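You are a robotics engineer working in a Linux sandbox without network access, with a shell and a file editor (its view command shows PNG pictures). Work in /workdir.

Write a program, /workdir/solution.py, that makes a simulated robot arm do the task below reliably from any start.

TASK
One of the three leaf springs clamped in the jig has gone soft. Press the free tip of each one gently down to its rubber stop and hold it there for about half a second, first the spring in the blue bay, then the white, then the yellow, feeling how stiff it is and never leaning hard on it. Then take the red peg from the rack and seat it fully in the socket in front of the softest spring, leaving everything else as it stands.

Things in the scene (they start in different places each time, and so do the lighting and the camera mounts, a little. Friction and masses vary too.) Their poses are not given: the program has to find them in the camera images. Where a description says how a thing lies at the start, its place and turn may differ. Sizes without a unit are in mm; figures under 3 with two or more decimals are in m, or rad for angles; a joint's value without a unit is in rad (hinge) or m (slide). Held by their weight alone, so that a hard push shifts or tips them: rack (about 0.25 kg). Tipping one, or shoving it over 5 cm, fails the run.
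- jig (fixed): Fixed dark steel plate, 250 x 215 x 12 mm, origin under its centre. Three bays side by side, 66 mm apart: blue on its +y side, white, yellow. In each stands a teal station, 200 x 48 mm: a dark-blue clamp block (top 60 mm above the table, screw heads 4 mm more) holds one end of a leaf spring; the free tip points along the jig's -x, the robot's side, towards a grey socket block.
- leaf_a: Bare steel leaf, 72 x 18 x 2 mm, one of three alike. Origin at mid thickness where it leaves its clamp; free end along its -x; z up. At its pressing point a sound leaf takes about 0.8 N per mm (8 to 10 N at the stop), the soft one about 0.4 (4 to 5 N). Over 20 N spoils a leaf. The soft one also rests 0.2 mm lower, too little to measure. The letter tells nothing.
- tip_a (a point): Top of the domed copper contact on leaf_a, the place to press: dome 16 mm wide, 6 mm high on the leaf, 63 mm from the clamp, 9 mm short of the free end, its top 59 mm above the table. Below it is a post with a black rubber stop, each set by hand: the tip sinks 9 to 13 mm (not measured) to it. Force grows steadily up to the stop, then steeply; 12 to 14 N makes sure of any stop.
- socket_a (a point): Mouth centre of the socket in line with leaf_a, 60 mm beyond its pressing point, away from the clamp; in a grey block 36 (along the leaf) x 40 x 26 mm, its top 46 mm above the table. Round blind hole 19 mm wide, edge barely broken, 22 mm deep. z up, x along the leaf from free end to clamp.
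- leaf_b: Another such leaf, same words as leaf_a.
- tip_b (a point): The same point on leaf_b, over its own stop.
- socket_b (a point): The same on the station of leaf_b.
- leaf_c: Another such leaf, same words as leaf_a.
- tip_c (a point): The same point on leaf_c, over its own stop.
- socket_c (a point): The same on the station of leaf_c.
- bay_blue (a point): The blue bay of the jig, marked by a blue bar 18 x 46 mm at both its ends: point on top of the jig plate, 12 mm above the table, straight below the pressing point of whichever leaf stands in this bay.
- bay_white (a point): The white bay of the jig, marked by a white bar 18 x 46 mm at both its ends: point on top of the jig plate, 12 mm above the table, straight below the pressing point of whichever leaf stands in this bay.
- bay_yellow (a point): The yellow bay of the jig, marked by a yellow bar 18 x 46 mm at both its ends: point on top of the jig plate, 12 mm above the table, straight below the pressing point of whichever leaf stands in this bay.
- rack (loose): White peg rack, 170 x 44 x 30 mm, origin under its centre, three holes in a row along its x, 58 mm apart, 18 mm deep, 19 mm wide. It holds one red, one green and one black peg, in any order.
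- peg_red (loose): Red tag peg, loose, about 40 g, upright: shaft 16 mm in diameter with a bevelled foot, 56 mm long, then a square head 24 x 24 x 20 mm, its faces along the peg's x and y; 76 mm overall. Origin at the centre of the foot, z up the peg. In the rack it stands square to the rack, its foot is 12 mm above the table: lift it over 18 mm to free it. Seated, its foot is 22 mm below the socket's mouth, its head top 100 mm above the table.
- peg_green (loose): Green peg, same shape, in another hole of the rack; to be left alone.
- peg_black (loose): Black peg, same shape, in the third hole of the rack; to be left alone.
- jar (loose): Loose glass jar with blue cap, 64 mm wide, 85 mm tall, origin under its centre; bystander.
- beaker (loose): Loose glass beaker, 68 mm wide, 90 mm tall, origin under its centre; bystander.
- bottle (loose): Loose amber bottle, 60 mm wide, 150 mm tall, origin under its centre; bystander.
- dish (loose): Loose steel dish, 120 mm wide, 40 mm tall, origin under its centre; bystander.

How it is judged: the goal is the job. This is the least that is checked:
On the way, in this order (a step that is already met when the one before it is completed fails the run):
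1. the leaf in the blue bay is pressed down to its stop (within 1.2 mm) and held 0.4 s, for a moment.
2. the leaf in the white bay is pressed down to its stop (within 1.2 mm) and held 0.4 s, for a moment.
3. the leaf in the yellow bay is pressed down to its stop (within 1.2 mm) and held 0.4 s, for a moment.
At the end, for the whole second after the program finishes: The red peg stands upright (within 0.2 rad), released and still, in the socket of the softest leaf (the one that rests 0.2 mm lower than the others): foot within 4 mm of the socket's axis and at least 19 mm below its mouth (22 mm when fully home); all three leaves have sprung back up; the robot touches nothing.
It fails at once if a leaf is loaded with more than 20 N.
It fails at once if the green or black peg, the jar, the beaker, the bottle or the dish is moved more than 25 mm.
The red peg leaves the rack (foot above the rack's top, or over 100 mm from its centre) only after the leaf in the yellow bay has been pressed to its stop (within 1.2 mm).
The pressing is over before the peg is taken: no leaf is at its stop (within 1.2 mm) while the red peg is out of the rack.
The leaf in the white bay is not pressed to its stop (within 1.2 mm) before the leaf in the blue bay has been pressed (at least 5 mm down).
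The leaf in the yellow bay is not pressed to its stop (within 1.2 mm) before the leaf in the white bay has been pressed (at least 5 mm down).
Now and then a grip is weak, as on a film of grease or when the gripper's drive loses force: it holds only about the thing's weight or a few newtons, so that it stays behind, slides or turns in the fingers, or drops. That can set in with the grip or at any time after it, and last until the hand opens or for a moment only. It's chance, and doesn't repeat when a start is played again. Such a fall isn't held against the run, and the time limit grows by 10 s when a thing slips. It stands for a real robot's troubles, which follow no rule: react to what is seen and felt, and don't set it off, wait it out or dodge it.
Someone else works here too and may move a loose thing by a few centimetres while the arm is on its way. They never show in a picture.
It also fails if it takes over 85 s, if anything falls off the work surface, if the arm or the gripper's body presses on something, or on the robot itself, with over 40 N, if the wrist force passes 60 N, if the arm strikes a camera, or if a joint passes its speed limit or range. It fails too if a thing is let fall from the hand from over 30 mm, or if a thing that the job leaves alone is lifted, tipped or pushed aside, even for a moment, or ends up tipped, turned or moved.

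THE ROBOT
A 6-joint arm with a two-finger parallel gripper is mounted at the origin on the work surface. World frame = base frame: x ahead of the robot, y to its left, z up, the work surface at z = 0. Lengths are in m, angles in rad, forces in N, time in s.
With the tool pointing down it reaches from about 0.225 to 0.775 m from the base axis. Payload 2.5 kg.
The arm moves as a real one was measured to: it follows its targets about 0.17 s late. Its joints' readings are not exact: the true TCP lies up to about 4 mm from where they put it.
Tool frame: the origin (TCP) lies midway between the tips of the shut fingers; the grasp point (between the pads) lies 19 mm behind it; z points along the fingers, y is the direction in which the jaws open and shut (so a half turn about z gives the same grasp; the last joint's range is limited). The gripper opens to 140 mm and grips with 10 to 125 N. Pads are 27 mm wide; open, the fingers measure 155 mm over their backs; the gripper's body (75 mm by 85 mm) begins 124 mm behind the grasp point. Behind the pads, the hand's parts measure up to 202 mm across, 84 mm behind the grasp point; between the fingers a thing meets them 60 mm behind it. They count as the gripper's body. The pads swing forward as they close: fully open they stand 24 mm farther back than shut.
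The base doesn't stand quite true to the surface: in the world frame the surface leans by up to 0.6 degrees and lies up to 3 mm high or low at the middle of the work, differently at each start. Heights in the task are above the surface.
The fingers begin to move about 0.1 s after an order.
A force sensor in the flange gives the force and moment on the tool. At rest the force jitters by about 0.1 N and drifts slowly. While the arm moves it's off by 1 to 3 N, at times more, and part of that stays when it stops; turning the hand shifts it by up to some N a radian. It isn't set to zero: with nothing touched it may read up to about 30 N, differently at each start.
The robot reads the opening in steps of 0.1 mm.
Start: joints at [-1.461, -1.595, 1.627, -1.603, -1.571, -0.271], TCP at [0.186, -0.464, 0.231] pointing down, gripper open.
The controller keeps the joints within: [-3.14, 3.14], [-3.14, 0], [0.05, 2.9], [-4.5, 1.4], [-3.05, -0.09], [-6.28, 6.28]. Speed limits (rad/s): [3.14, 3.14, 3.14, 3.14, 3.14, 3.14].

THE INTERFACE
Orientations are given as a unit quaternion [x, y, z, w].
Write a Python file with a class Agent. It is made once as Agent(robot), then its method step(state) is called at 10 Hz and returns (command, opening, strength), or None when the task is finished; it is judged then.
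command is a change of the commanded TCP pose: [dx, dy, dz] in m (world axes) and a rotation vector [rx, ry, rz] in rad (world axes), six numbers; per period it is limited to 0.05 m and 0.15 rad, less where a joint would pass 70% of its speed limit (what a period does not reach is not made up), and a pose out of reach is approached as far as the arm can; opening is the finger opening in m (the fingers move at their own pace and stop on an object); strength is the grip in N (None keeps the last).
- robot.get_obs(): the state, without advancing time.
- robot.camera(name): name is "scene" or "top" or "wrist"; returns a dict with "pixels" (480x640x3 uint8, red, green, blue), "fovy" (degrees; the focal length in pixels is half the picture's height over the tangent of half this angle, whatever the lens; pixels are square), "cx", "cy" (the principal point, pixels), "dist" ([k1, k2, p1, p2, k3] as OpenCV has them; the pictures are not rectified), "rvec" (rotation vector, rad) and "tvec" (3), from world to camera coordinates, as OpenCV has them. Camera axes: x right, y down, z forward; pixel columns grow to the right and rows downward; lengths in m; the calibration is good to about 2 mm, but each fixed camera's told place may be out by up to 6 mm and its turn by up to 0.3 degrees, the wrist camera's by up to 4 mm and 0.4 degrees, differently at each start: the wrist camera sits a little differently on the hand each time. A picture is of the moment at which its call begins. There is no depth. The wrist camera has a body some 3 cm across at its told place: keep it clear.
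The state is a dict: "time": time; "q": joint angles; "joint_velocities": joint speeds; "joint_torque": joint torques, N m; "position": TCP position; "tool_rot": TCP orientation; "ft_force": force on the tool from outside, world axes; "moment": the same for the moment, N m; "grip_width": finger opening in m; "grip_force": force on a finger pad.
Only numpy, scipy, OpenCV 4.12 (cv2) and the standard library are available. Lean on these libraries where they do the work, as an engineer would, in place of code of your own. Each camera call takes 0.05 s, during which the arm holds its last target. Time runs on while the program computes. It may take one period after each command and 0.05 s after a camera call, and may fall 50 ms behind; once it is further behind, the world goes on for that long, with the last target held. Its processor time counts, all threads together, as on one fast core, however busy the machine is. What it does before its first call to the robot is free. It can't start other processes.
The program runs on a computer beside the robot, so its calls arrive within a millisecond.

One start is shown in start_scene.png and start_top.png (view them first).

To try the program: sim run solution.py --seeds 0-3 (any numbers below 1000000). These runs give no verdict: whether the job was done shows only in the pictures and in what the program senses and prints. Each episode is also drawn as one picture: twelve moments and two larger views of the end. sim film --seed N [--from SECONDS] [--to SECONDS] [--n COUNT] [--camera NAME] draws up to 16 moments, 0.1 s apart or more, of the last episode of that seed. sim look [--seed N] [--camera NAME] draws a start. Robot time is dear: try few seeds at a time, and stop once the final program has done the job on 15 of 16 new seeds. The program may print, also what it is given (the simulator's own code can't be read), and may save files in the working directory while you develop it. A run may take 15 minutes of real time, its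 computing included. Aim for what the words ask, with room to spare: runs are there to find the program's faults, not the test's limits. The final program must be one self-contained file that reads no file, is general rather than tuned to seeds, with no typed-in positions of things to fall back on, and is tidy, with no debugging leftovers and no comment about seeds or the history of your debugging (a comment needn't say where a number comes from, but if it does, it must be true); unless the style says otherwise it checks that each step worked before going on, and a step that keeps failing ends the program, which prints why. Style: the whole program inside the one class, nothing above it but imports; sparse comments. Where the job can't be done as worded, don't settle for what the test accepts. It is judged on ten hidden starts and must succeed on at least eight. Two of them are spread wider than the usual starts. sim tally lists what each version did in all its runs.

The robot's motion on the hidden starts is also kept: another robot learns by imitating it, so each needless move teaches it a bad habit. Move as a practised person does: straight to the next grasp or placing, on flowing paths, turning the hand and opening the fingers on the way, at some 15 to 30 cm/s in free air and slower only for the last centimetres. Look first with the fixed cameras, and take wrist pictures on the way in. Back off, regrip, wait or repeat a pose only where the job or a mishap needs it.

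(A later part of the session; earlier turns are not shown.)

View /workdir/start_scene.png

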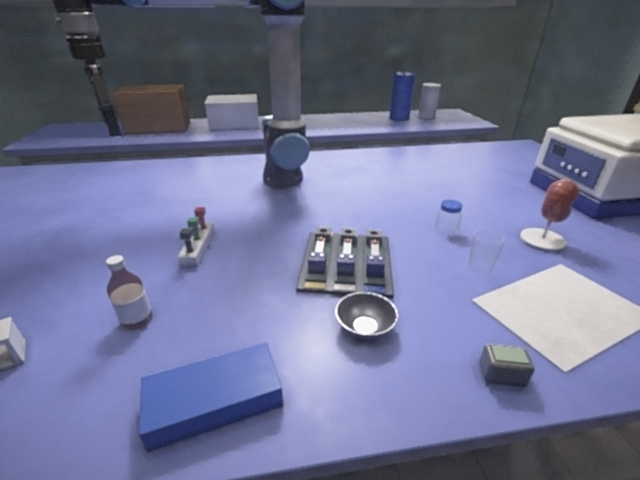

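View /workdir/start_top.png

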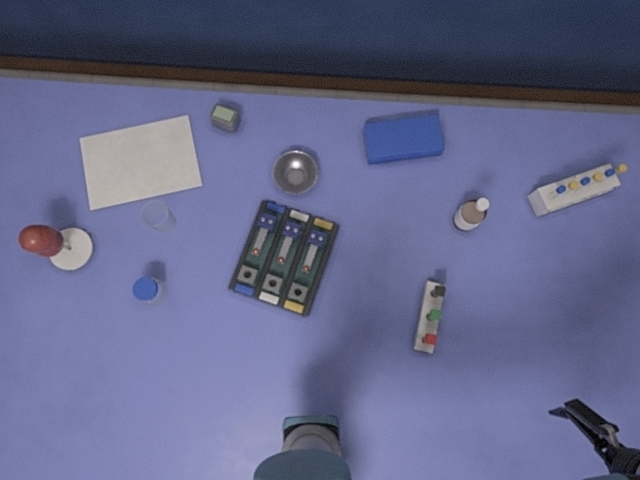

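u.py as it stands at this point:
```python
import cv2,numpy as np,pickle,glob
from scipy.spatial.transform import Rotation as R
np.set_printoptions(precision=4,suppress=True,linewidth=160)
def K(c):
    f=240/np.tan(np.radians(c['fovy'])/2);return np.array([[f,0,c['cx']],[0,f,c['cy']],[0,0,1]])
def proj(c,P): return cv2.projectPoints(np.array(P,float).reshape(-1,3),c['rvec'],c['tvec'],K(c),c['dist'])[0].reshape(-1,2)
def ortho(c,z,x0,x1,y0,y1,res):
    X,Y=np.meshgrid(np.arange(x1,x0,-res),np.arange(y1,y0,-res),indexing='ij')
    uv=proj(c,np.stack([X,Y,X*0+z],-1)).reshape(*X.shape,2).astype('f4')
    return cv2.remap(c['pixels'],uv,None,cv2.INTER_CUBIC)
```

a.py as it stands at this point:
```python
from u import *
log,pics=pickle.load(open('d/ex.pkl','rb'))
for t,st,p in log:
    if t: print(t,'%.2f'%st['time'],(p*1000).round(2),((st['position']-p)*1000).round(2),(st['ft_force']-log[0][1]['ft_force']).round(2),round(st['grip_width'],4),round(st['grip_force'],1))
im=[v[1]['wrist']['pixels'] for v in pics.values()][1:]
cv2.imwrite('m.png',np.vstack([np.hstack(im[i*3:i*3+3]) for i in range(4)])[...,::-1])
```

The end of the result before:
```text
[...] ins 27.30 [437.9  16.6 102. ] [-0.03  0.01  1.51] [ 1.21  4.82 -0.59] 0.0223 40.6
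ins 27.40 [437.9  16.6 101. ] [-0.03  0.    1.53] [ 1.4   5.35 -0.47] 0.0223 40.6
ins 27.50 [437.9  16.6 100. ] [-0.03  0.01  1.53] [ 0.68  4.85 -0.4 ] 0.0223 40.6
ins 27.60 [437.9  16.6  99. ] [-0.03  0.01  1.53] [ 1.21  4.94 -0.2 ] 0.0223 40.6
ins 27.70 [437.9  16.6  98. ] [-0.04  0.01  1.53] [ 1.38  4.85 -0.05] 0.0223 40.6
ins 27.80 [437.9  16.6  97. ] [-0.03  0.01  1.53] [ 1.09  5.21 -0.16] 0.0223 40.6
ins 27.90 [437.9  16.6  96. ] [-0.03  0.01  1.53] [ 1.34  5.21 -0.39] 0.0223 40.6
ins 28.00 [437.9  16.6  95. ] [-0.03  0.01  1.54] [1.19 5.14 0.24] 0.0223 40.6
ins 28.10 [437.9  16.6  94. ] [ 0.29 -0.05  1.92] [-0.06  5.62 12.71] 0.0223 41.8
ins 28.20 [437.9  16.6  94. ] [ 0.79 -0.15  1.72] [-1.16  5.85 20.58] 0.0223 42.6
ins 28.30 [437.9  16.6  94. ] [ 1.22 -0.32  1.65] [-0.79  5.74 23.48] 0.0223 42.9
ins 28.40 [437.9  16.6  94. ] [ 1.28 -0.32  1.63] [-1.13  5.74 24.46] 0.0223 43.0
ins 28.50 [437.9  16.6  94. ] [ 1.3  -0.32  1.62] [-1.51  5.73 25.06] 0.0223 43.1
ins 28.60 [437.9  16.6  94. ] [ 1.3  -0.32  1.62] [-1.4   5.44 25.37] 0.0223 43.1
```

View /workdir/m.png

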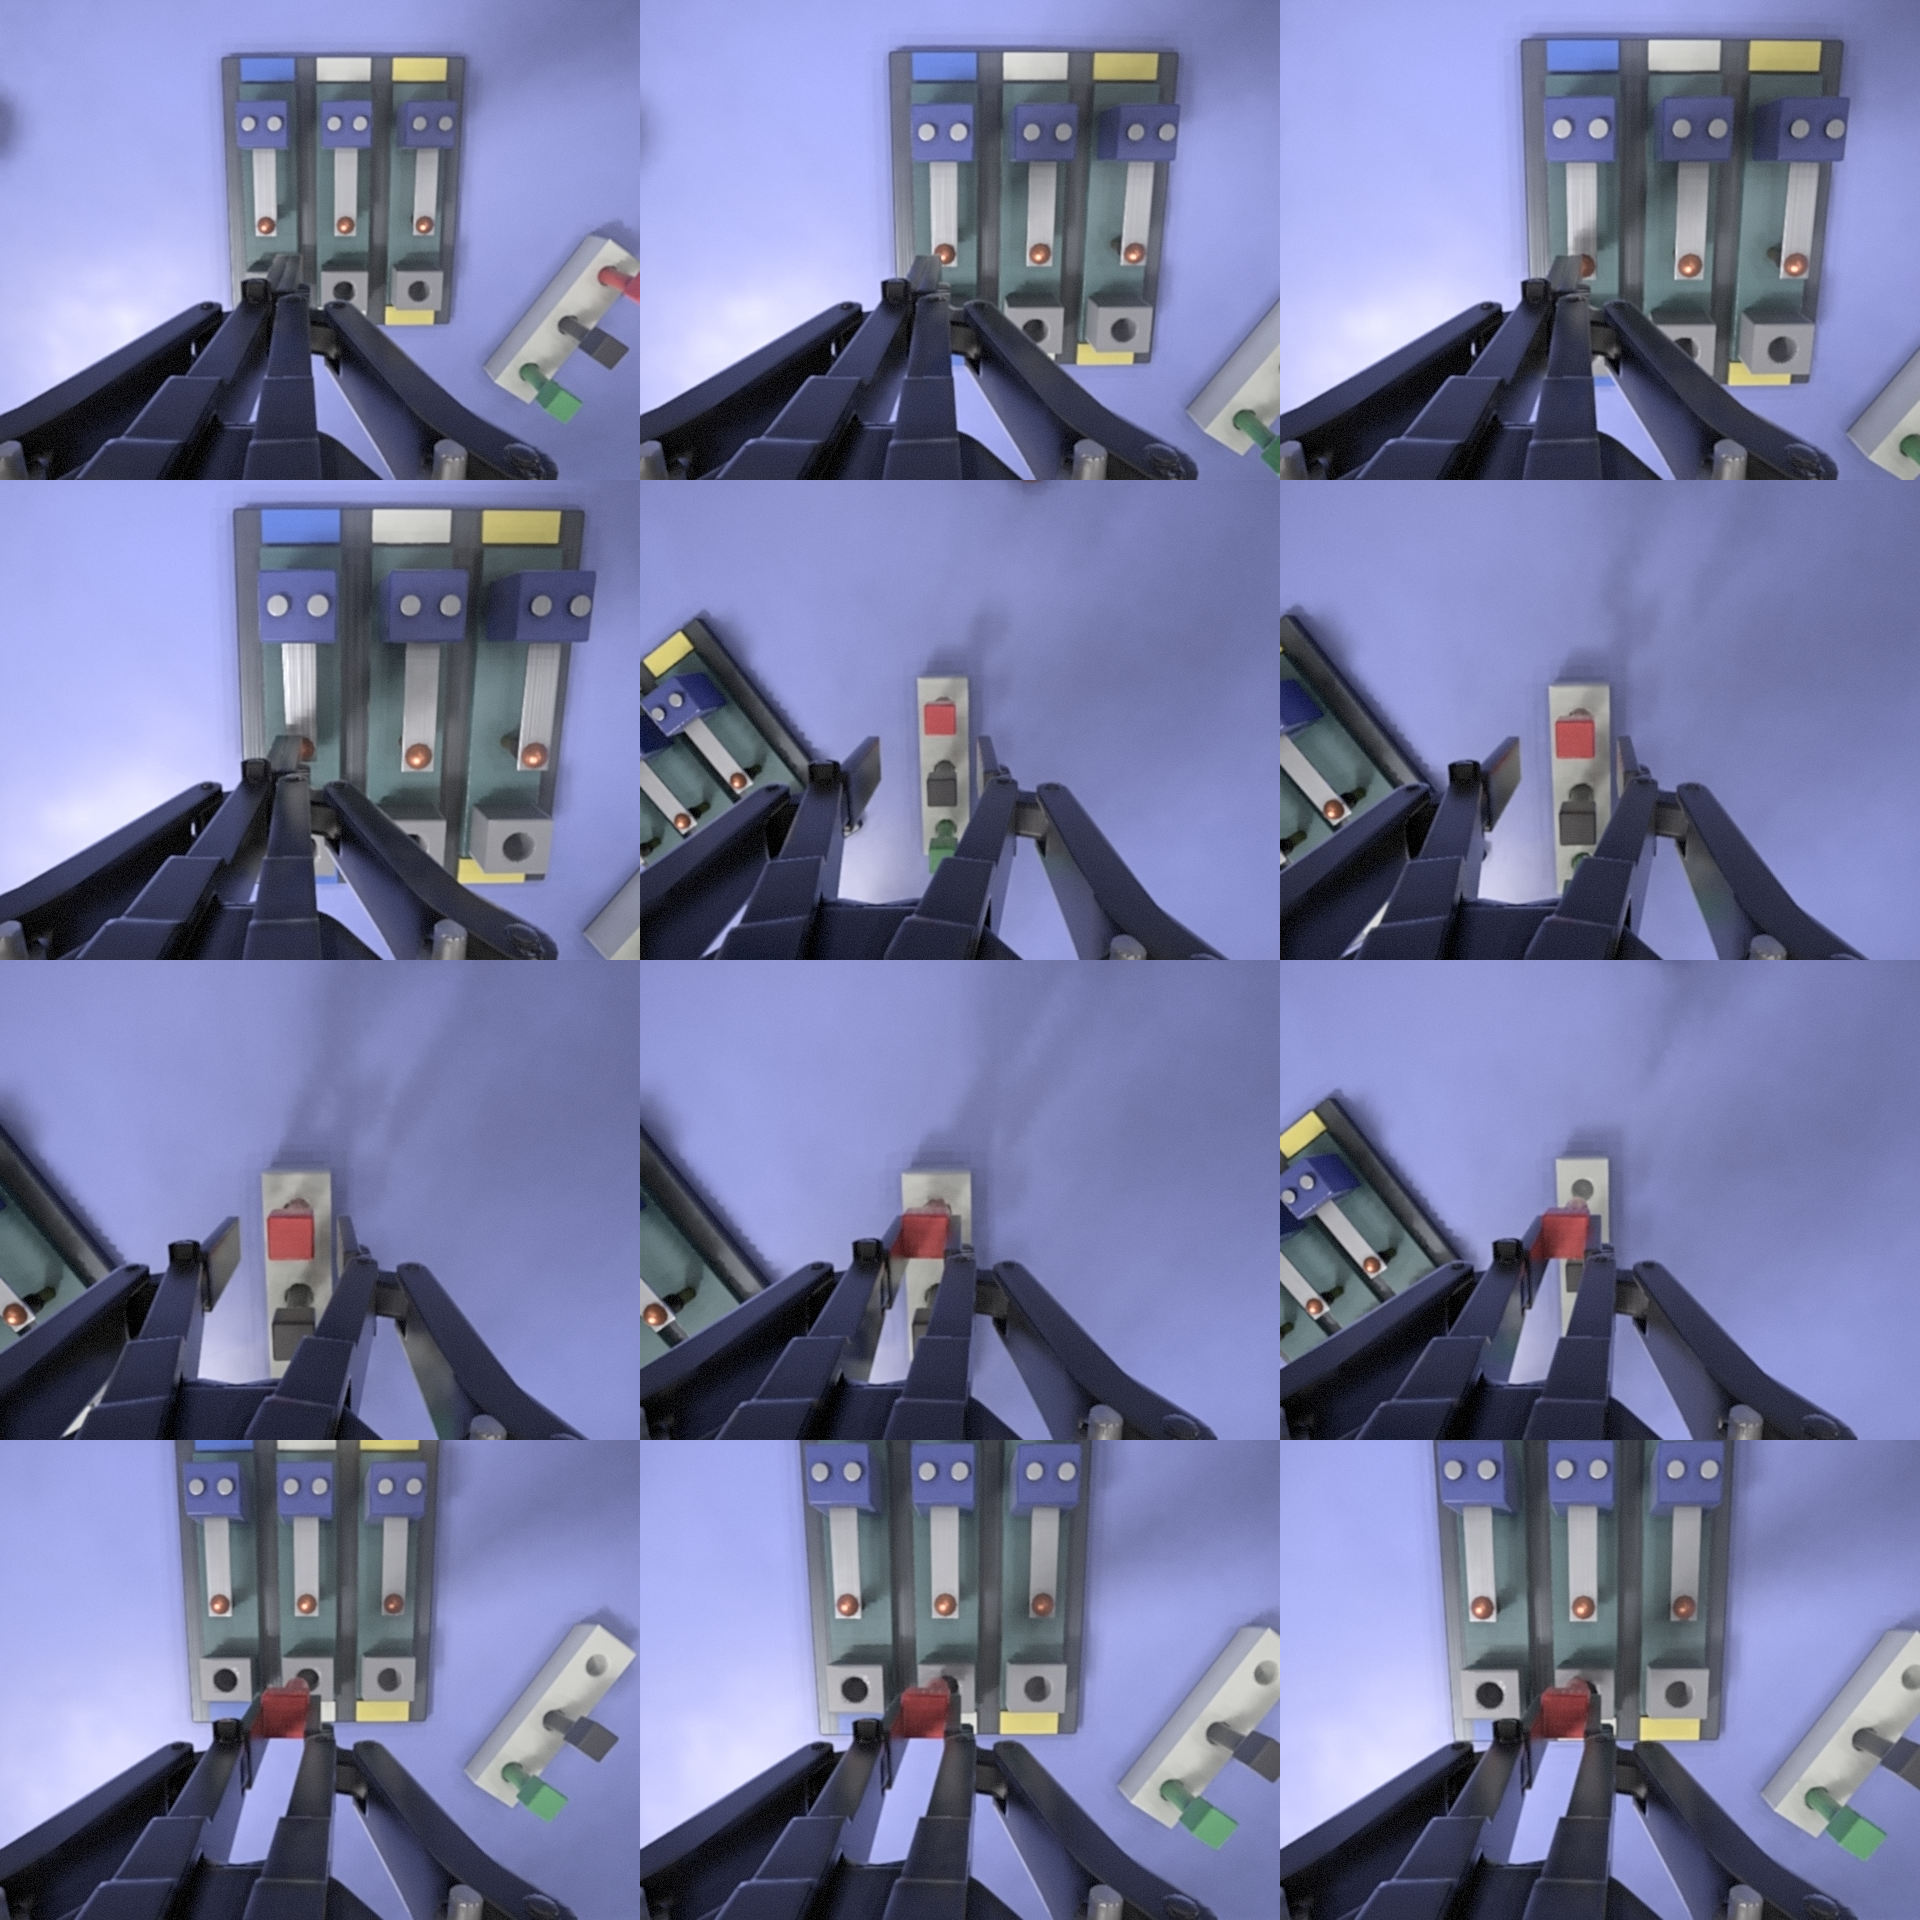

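```bash
cd /workdir; cat > a.py <<'E'
from u import *
log,pics=pickle.load(open('d/ex.pkl','rb'))
def crop(c,u,v,w=50,k=6): return cv2.resize(c['pixels'][v-w:v+w,u-w:u+w],None,fx=k,fy=k,interpolation=cv2.INTER_CUBIC)
W=lambda n:pics[n][1]['wrist']
s0,c0=pickle.load(open('d/s_44032.pkl','rb'))
im=[crop(W('start'),130,300),crop(W('start'),450,300),crop(W('high'),285,280),crop(c0['wrist'],130,300),crop(c0['wrist'],450,300),crop(W('rack2'),290,265),crop(W('lift'),290,265),crop(W('over'),290,265),crop(W('in'),290,265)]
cv2.imwrite('m.png',np.vstack([np.hstack(im[i*3:i*3+3]) for i in range(3)])[...,::-1])
st=pics['start'][0];Rt=R.from_quat(st['tool_rot'])
print(proj(W('start'),Rt.apply([[.0135,.07,-.024],[.0135,-.07,-.024],[-.0135,.07,-.024],[-.0135,-.07,-.024],[.0135,0,0]])+st['position']))
cv2.imwrite('m2.png',np.vstack([np.hstack([pics[n][1][k]['pixels'] for n in ('pressed','rack','over')]) for k in ('top','scene')])[...,::-1])
E
python3 a.py; for s in $(seq 0 39); do p=$(sim look --seed $s --camera wrist | awk '{print $2}'); cp $p L/wrist_$s.png; done
```

View /workdir/m.png

View /workdir/m2.png

```text
[[428.387  260.054 ]
 [155.9015 259.941 ]
 [425.6154 309.7389]
 [160.1963 309.4887]
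 [294.9782 249.4524]]
```

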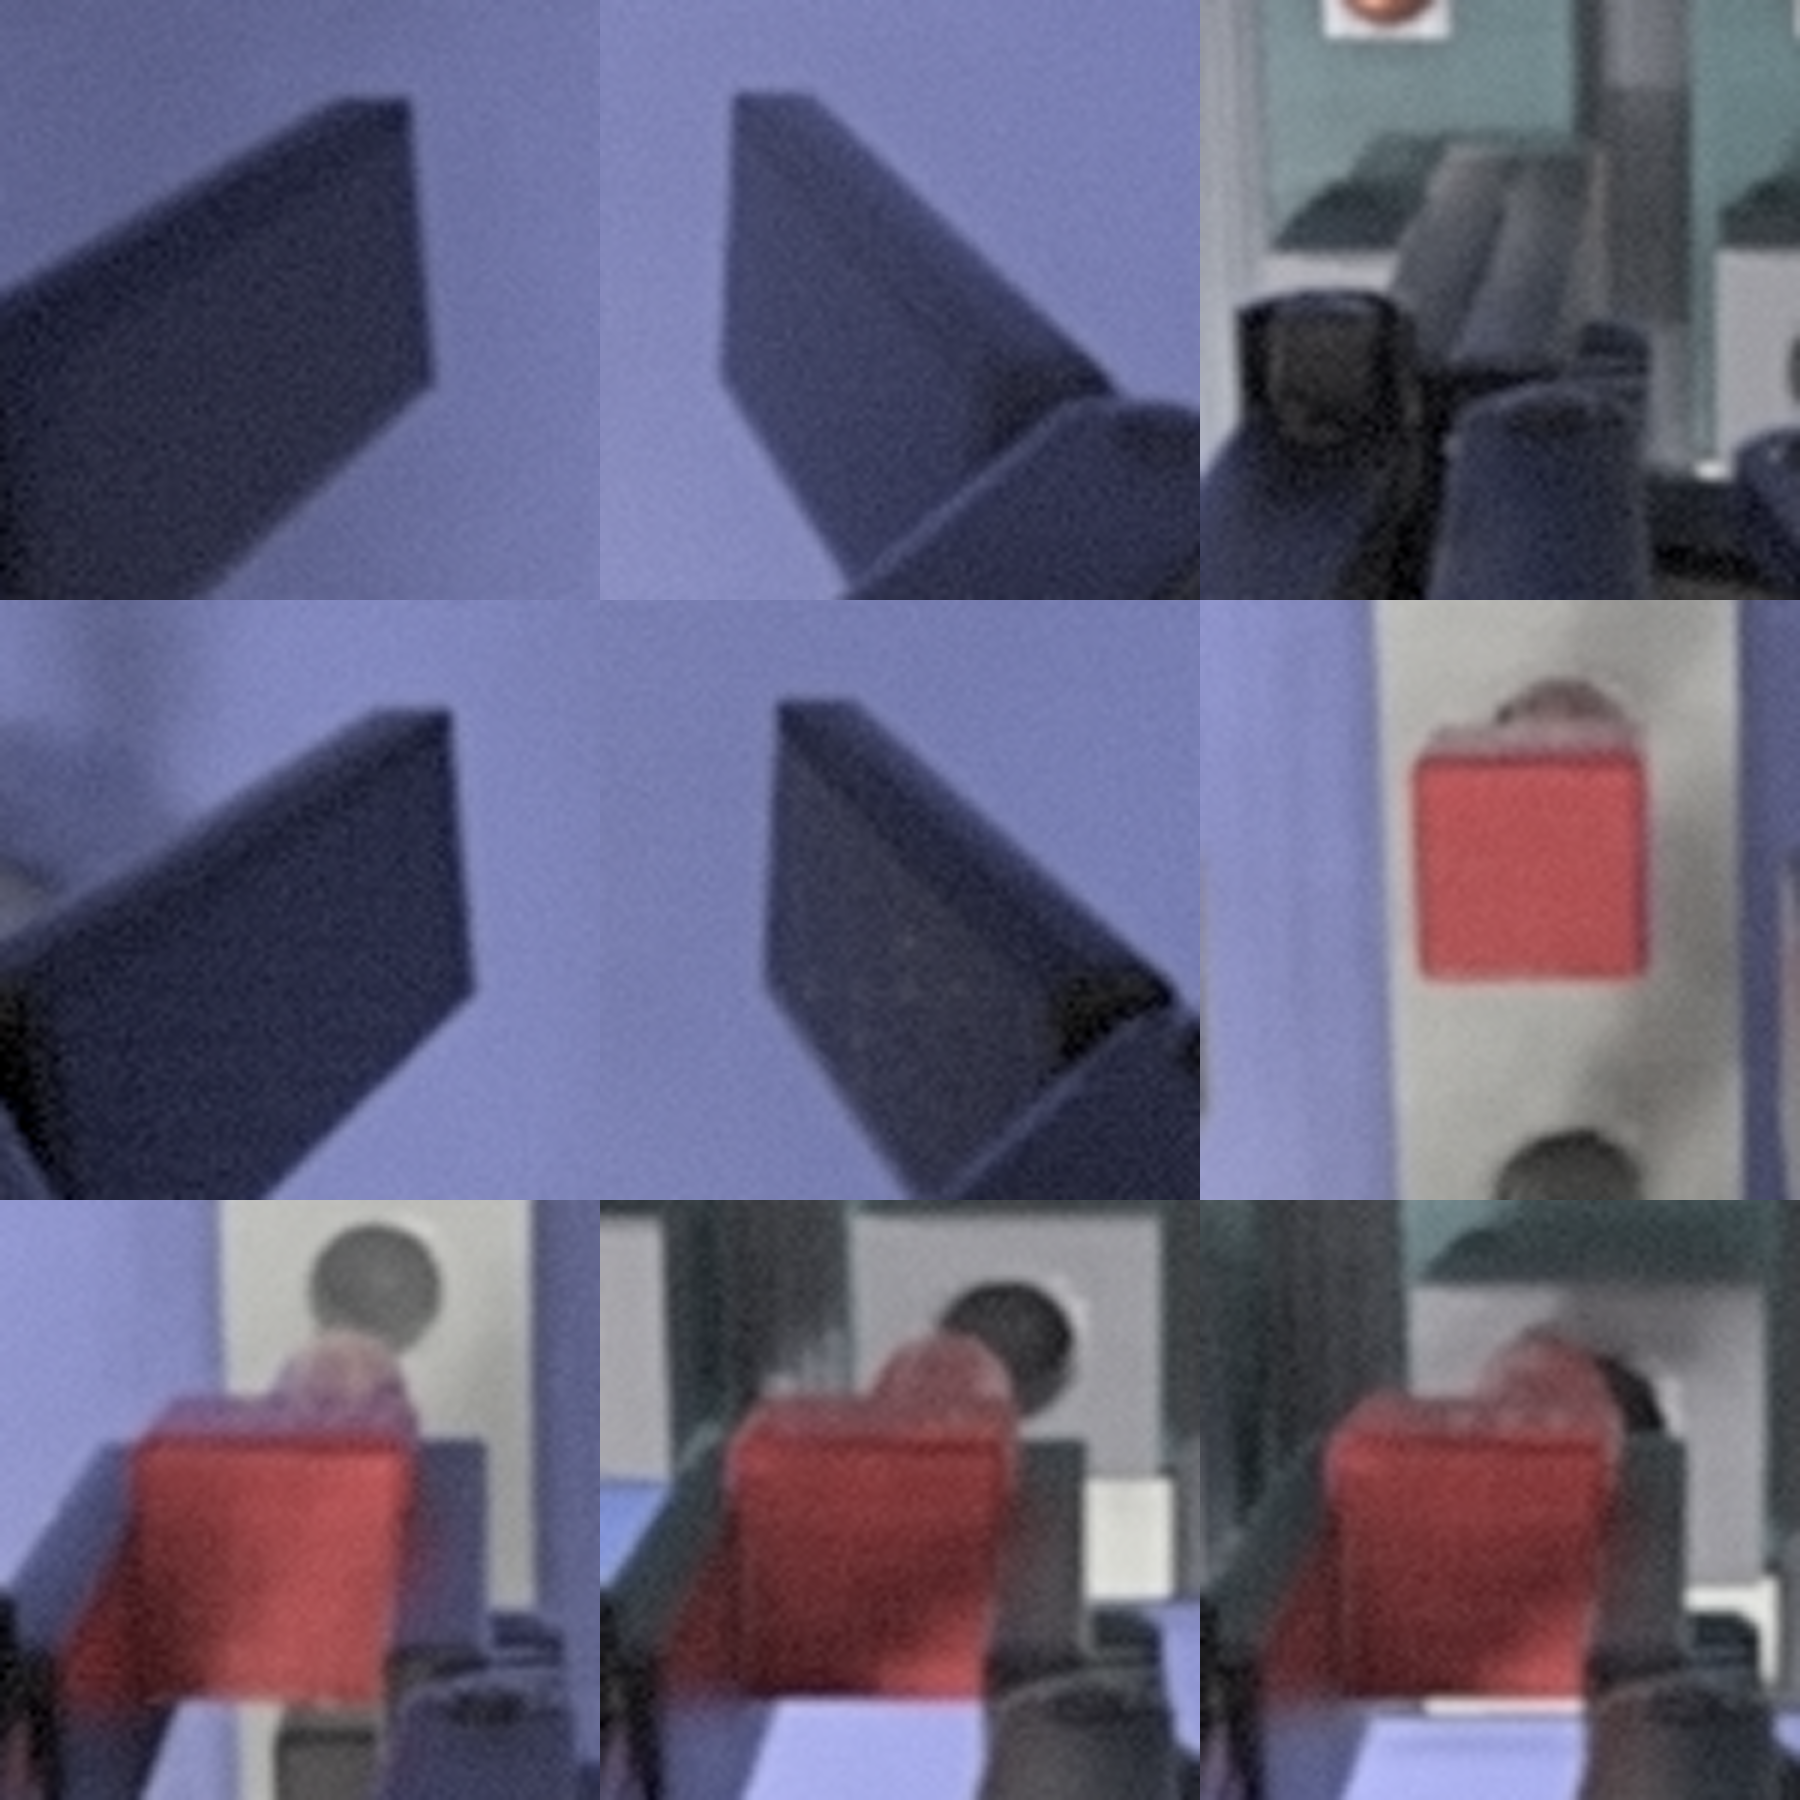

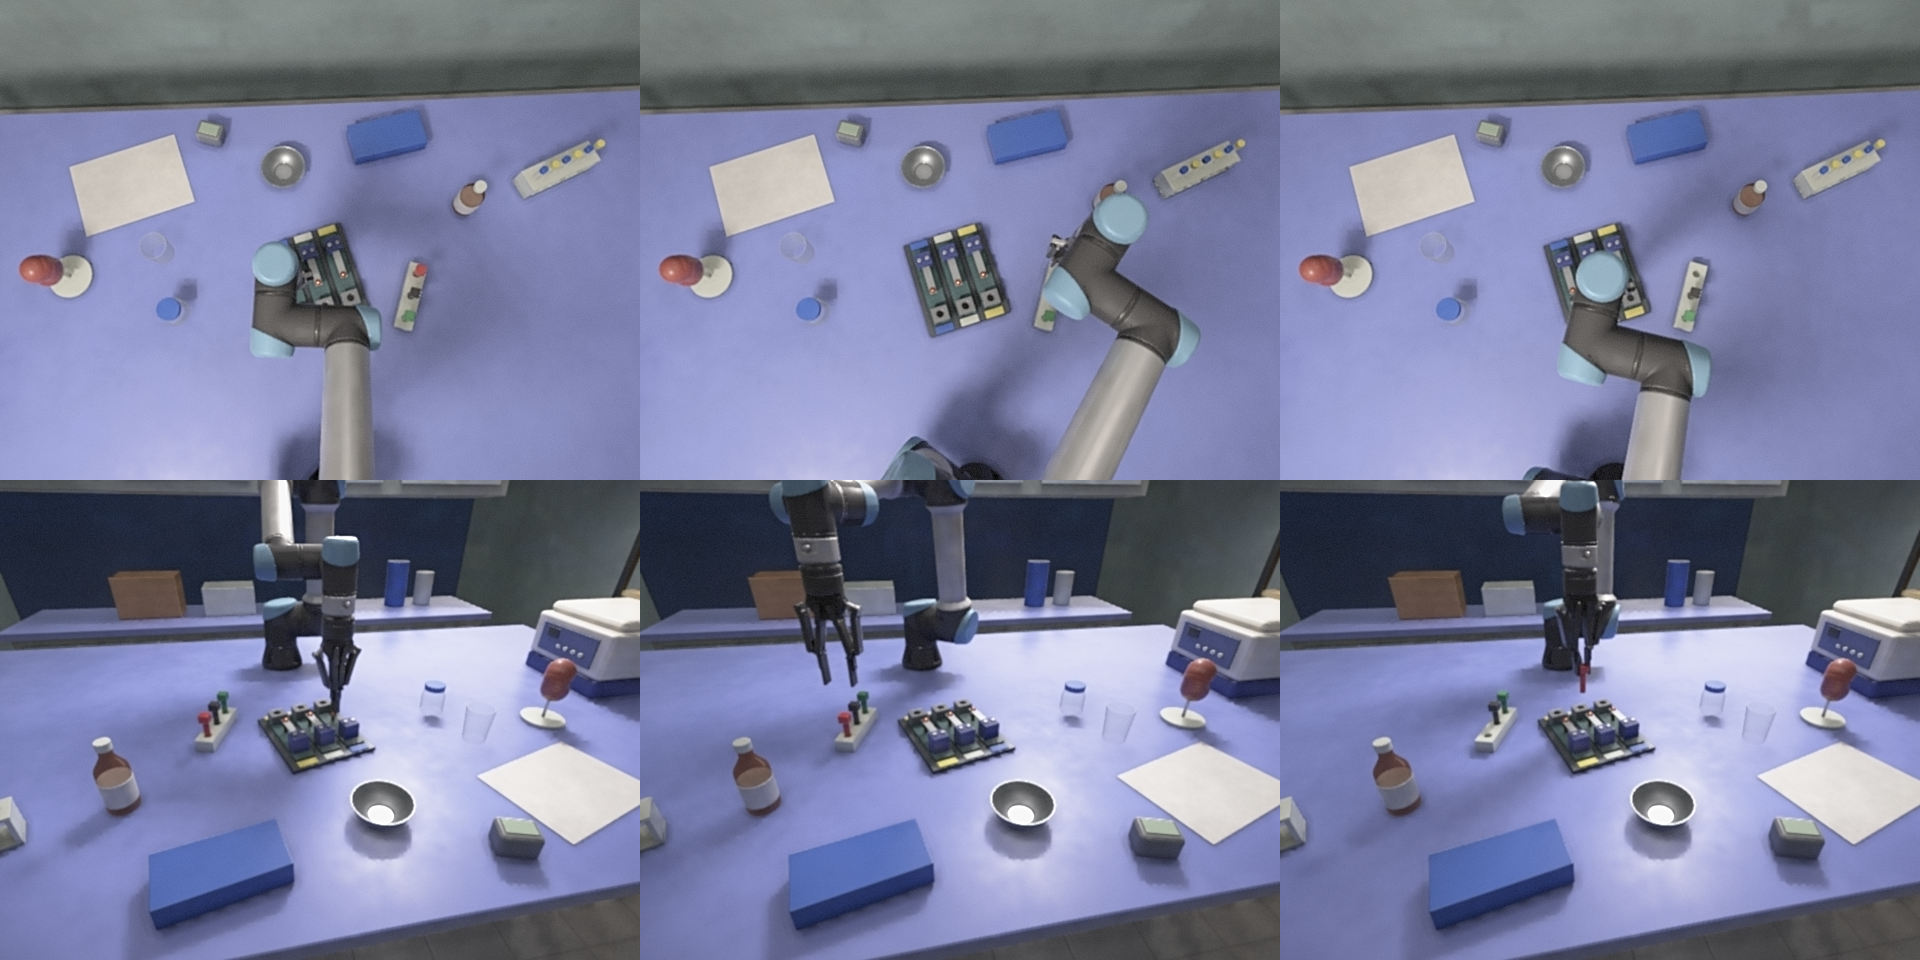

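```bash
cd /workdir; cat > a.py <<'E'
from u import *
from scipy.ndimage import map_coordinates as mc
from scipy.optimize import least_squares
log,pics=pickle.load(open('d/ex.pkl','rb'))
W=lambda n:pics[n][1]['wrist']
def edge(g,p,d,r=5):
    t=np.arange(-r,r,.1);v=mc(g,[p[1]+d[1]*t,p[0]+d[0]*t],order=1);m=(v[:15].mean()+v[-15:].mean())/2
    return np.array(p)+np.array(d)*t[np.argmin(abs(v-m))]
out=[]
ref=W('start')['pixels'][...,2].astype('f4')
for s in range(40):
    g=cv2.imread(f'L/wrist_{s}.png')[...,0].astype('f4');row=[]
    for (u,v),sg in(((148,266),-1),((422,265),1)):
        m=cv2.matchTemplate(g[v-35:v+75,u-45:u+45],ref[v-10:v+50,u-20:u+20],cv2.TM_CCOEFF_NORMED);l=cv2.minMaxLoc(m)[3];u+=l[0]-25;v+=l[1]-25
        top=np.mean([edge(g,(u+sg*k,v),(0,1))[1] for k in range(3,9)])
        e=np.array([edge(g,(u-sg*k*.065,v+k),(1,0)) for k in range(5,42)]);pf=np.polyfit(e[:,1],e[:,0],1)
        row+=[np.polyval(pf,top),top]
    out.append(row)
out=np.array(out);print(out[:8]);print(out.mean(0),out.std(0),out.min(0),out.max(0));print('w',(out[:,2]-out[:,0]).mean(),(out[:,2]-out[:,0]).std(),'dv',(out[:,3]-out[:,1]).mean(),(out[:,3]-out[:,1]).std())
o=[]
for n,z in(('high',.0125),('high',.064),('over',.046)):
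    c=W(n);X,Y=np.meshgrid(np.arange(.15,-.13,-.00025),np.arange(.11,-.11,-.00025),indexing='ij')
    P=R.from_euler('z',.268).apply(np.stack([X,Y,X*0+z],-1).reshape(-1,3))+[.4955,.028,0]
    o.append(cv2.remap(c['pixels'],proj(c,P).reshape(*X.shape,2).astype('f4'),None,cv2.INTER_CUBIC))
cv2.imwrite('m.png',np.hstack(o[:2])[...,::-1]);cv2.imwrite('m2.png',o[2][...,::-1])
E
python3 a.py
```

View /workdir/m.png

View /workdir/m2.png

```text
[[154.3617 268.0667 429.2893 266.3833]
 [147.5695 266.15   421.8186 265.1833]
 [155.9149 266.8667 428.5134 267.4   ]
 [151.5109 263.25   428.3814 262.5833]
 [155.2297 259.95   425.7281 258.2667]
 [156.0327 255.75   428.8455 255.95  ]
 [153.051  265.25   430.7537 264.1167]
 [150.7263 264.3    425.9114 262.8833]]
[152.8324 263.5554 427.3652 263.0158] [3.3711 3.6408 3.2559 3.5741] [143.7971 254.4    420.7629 255.1333] [159.5128 268.4    434.2077 268.9833]
w 274.53278726390863 2.2048742222027586 dv -0.5395833333333429 0.9093090134516683
```

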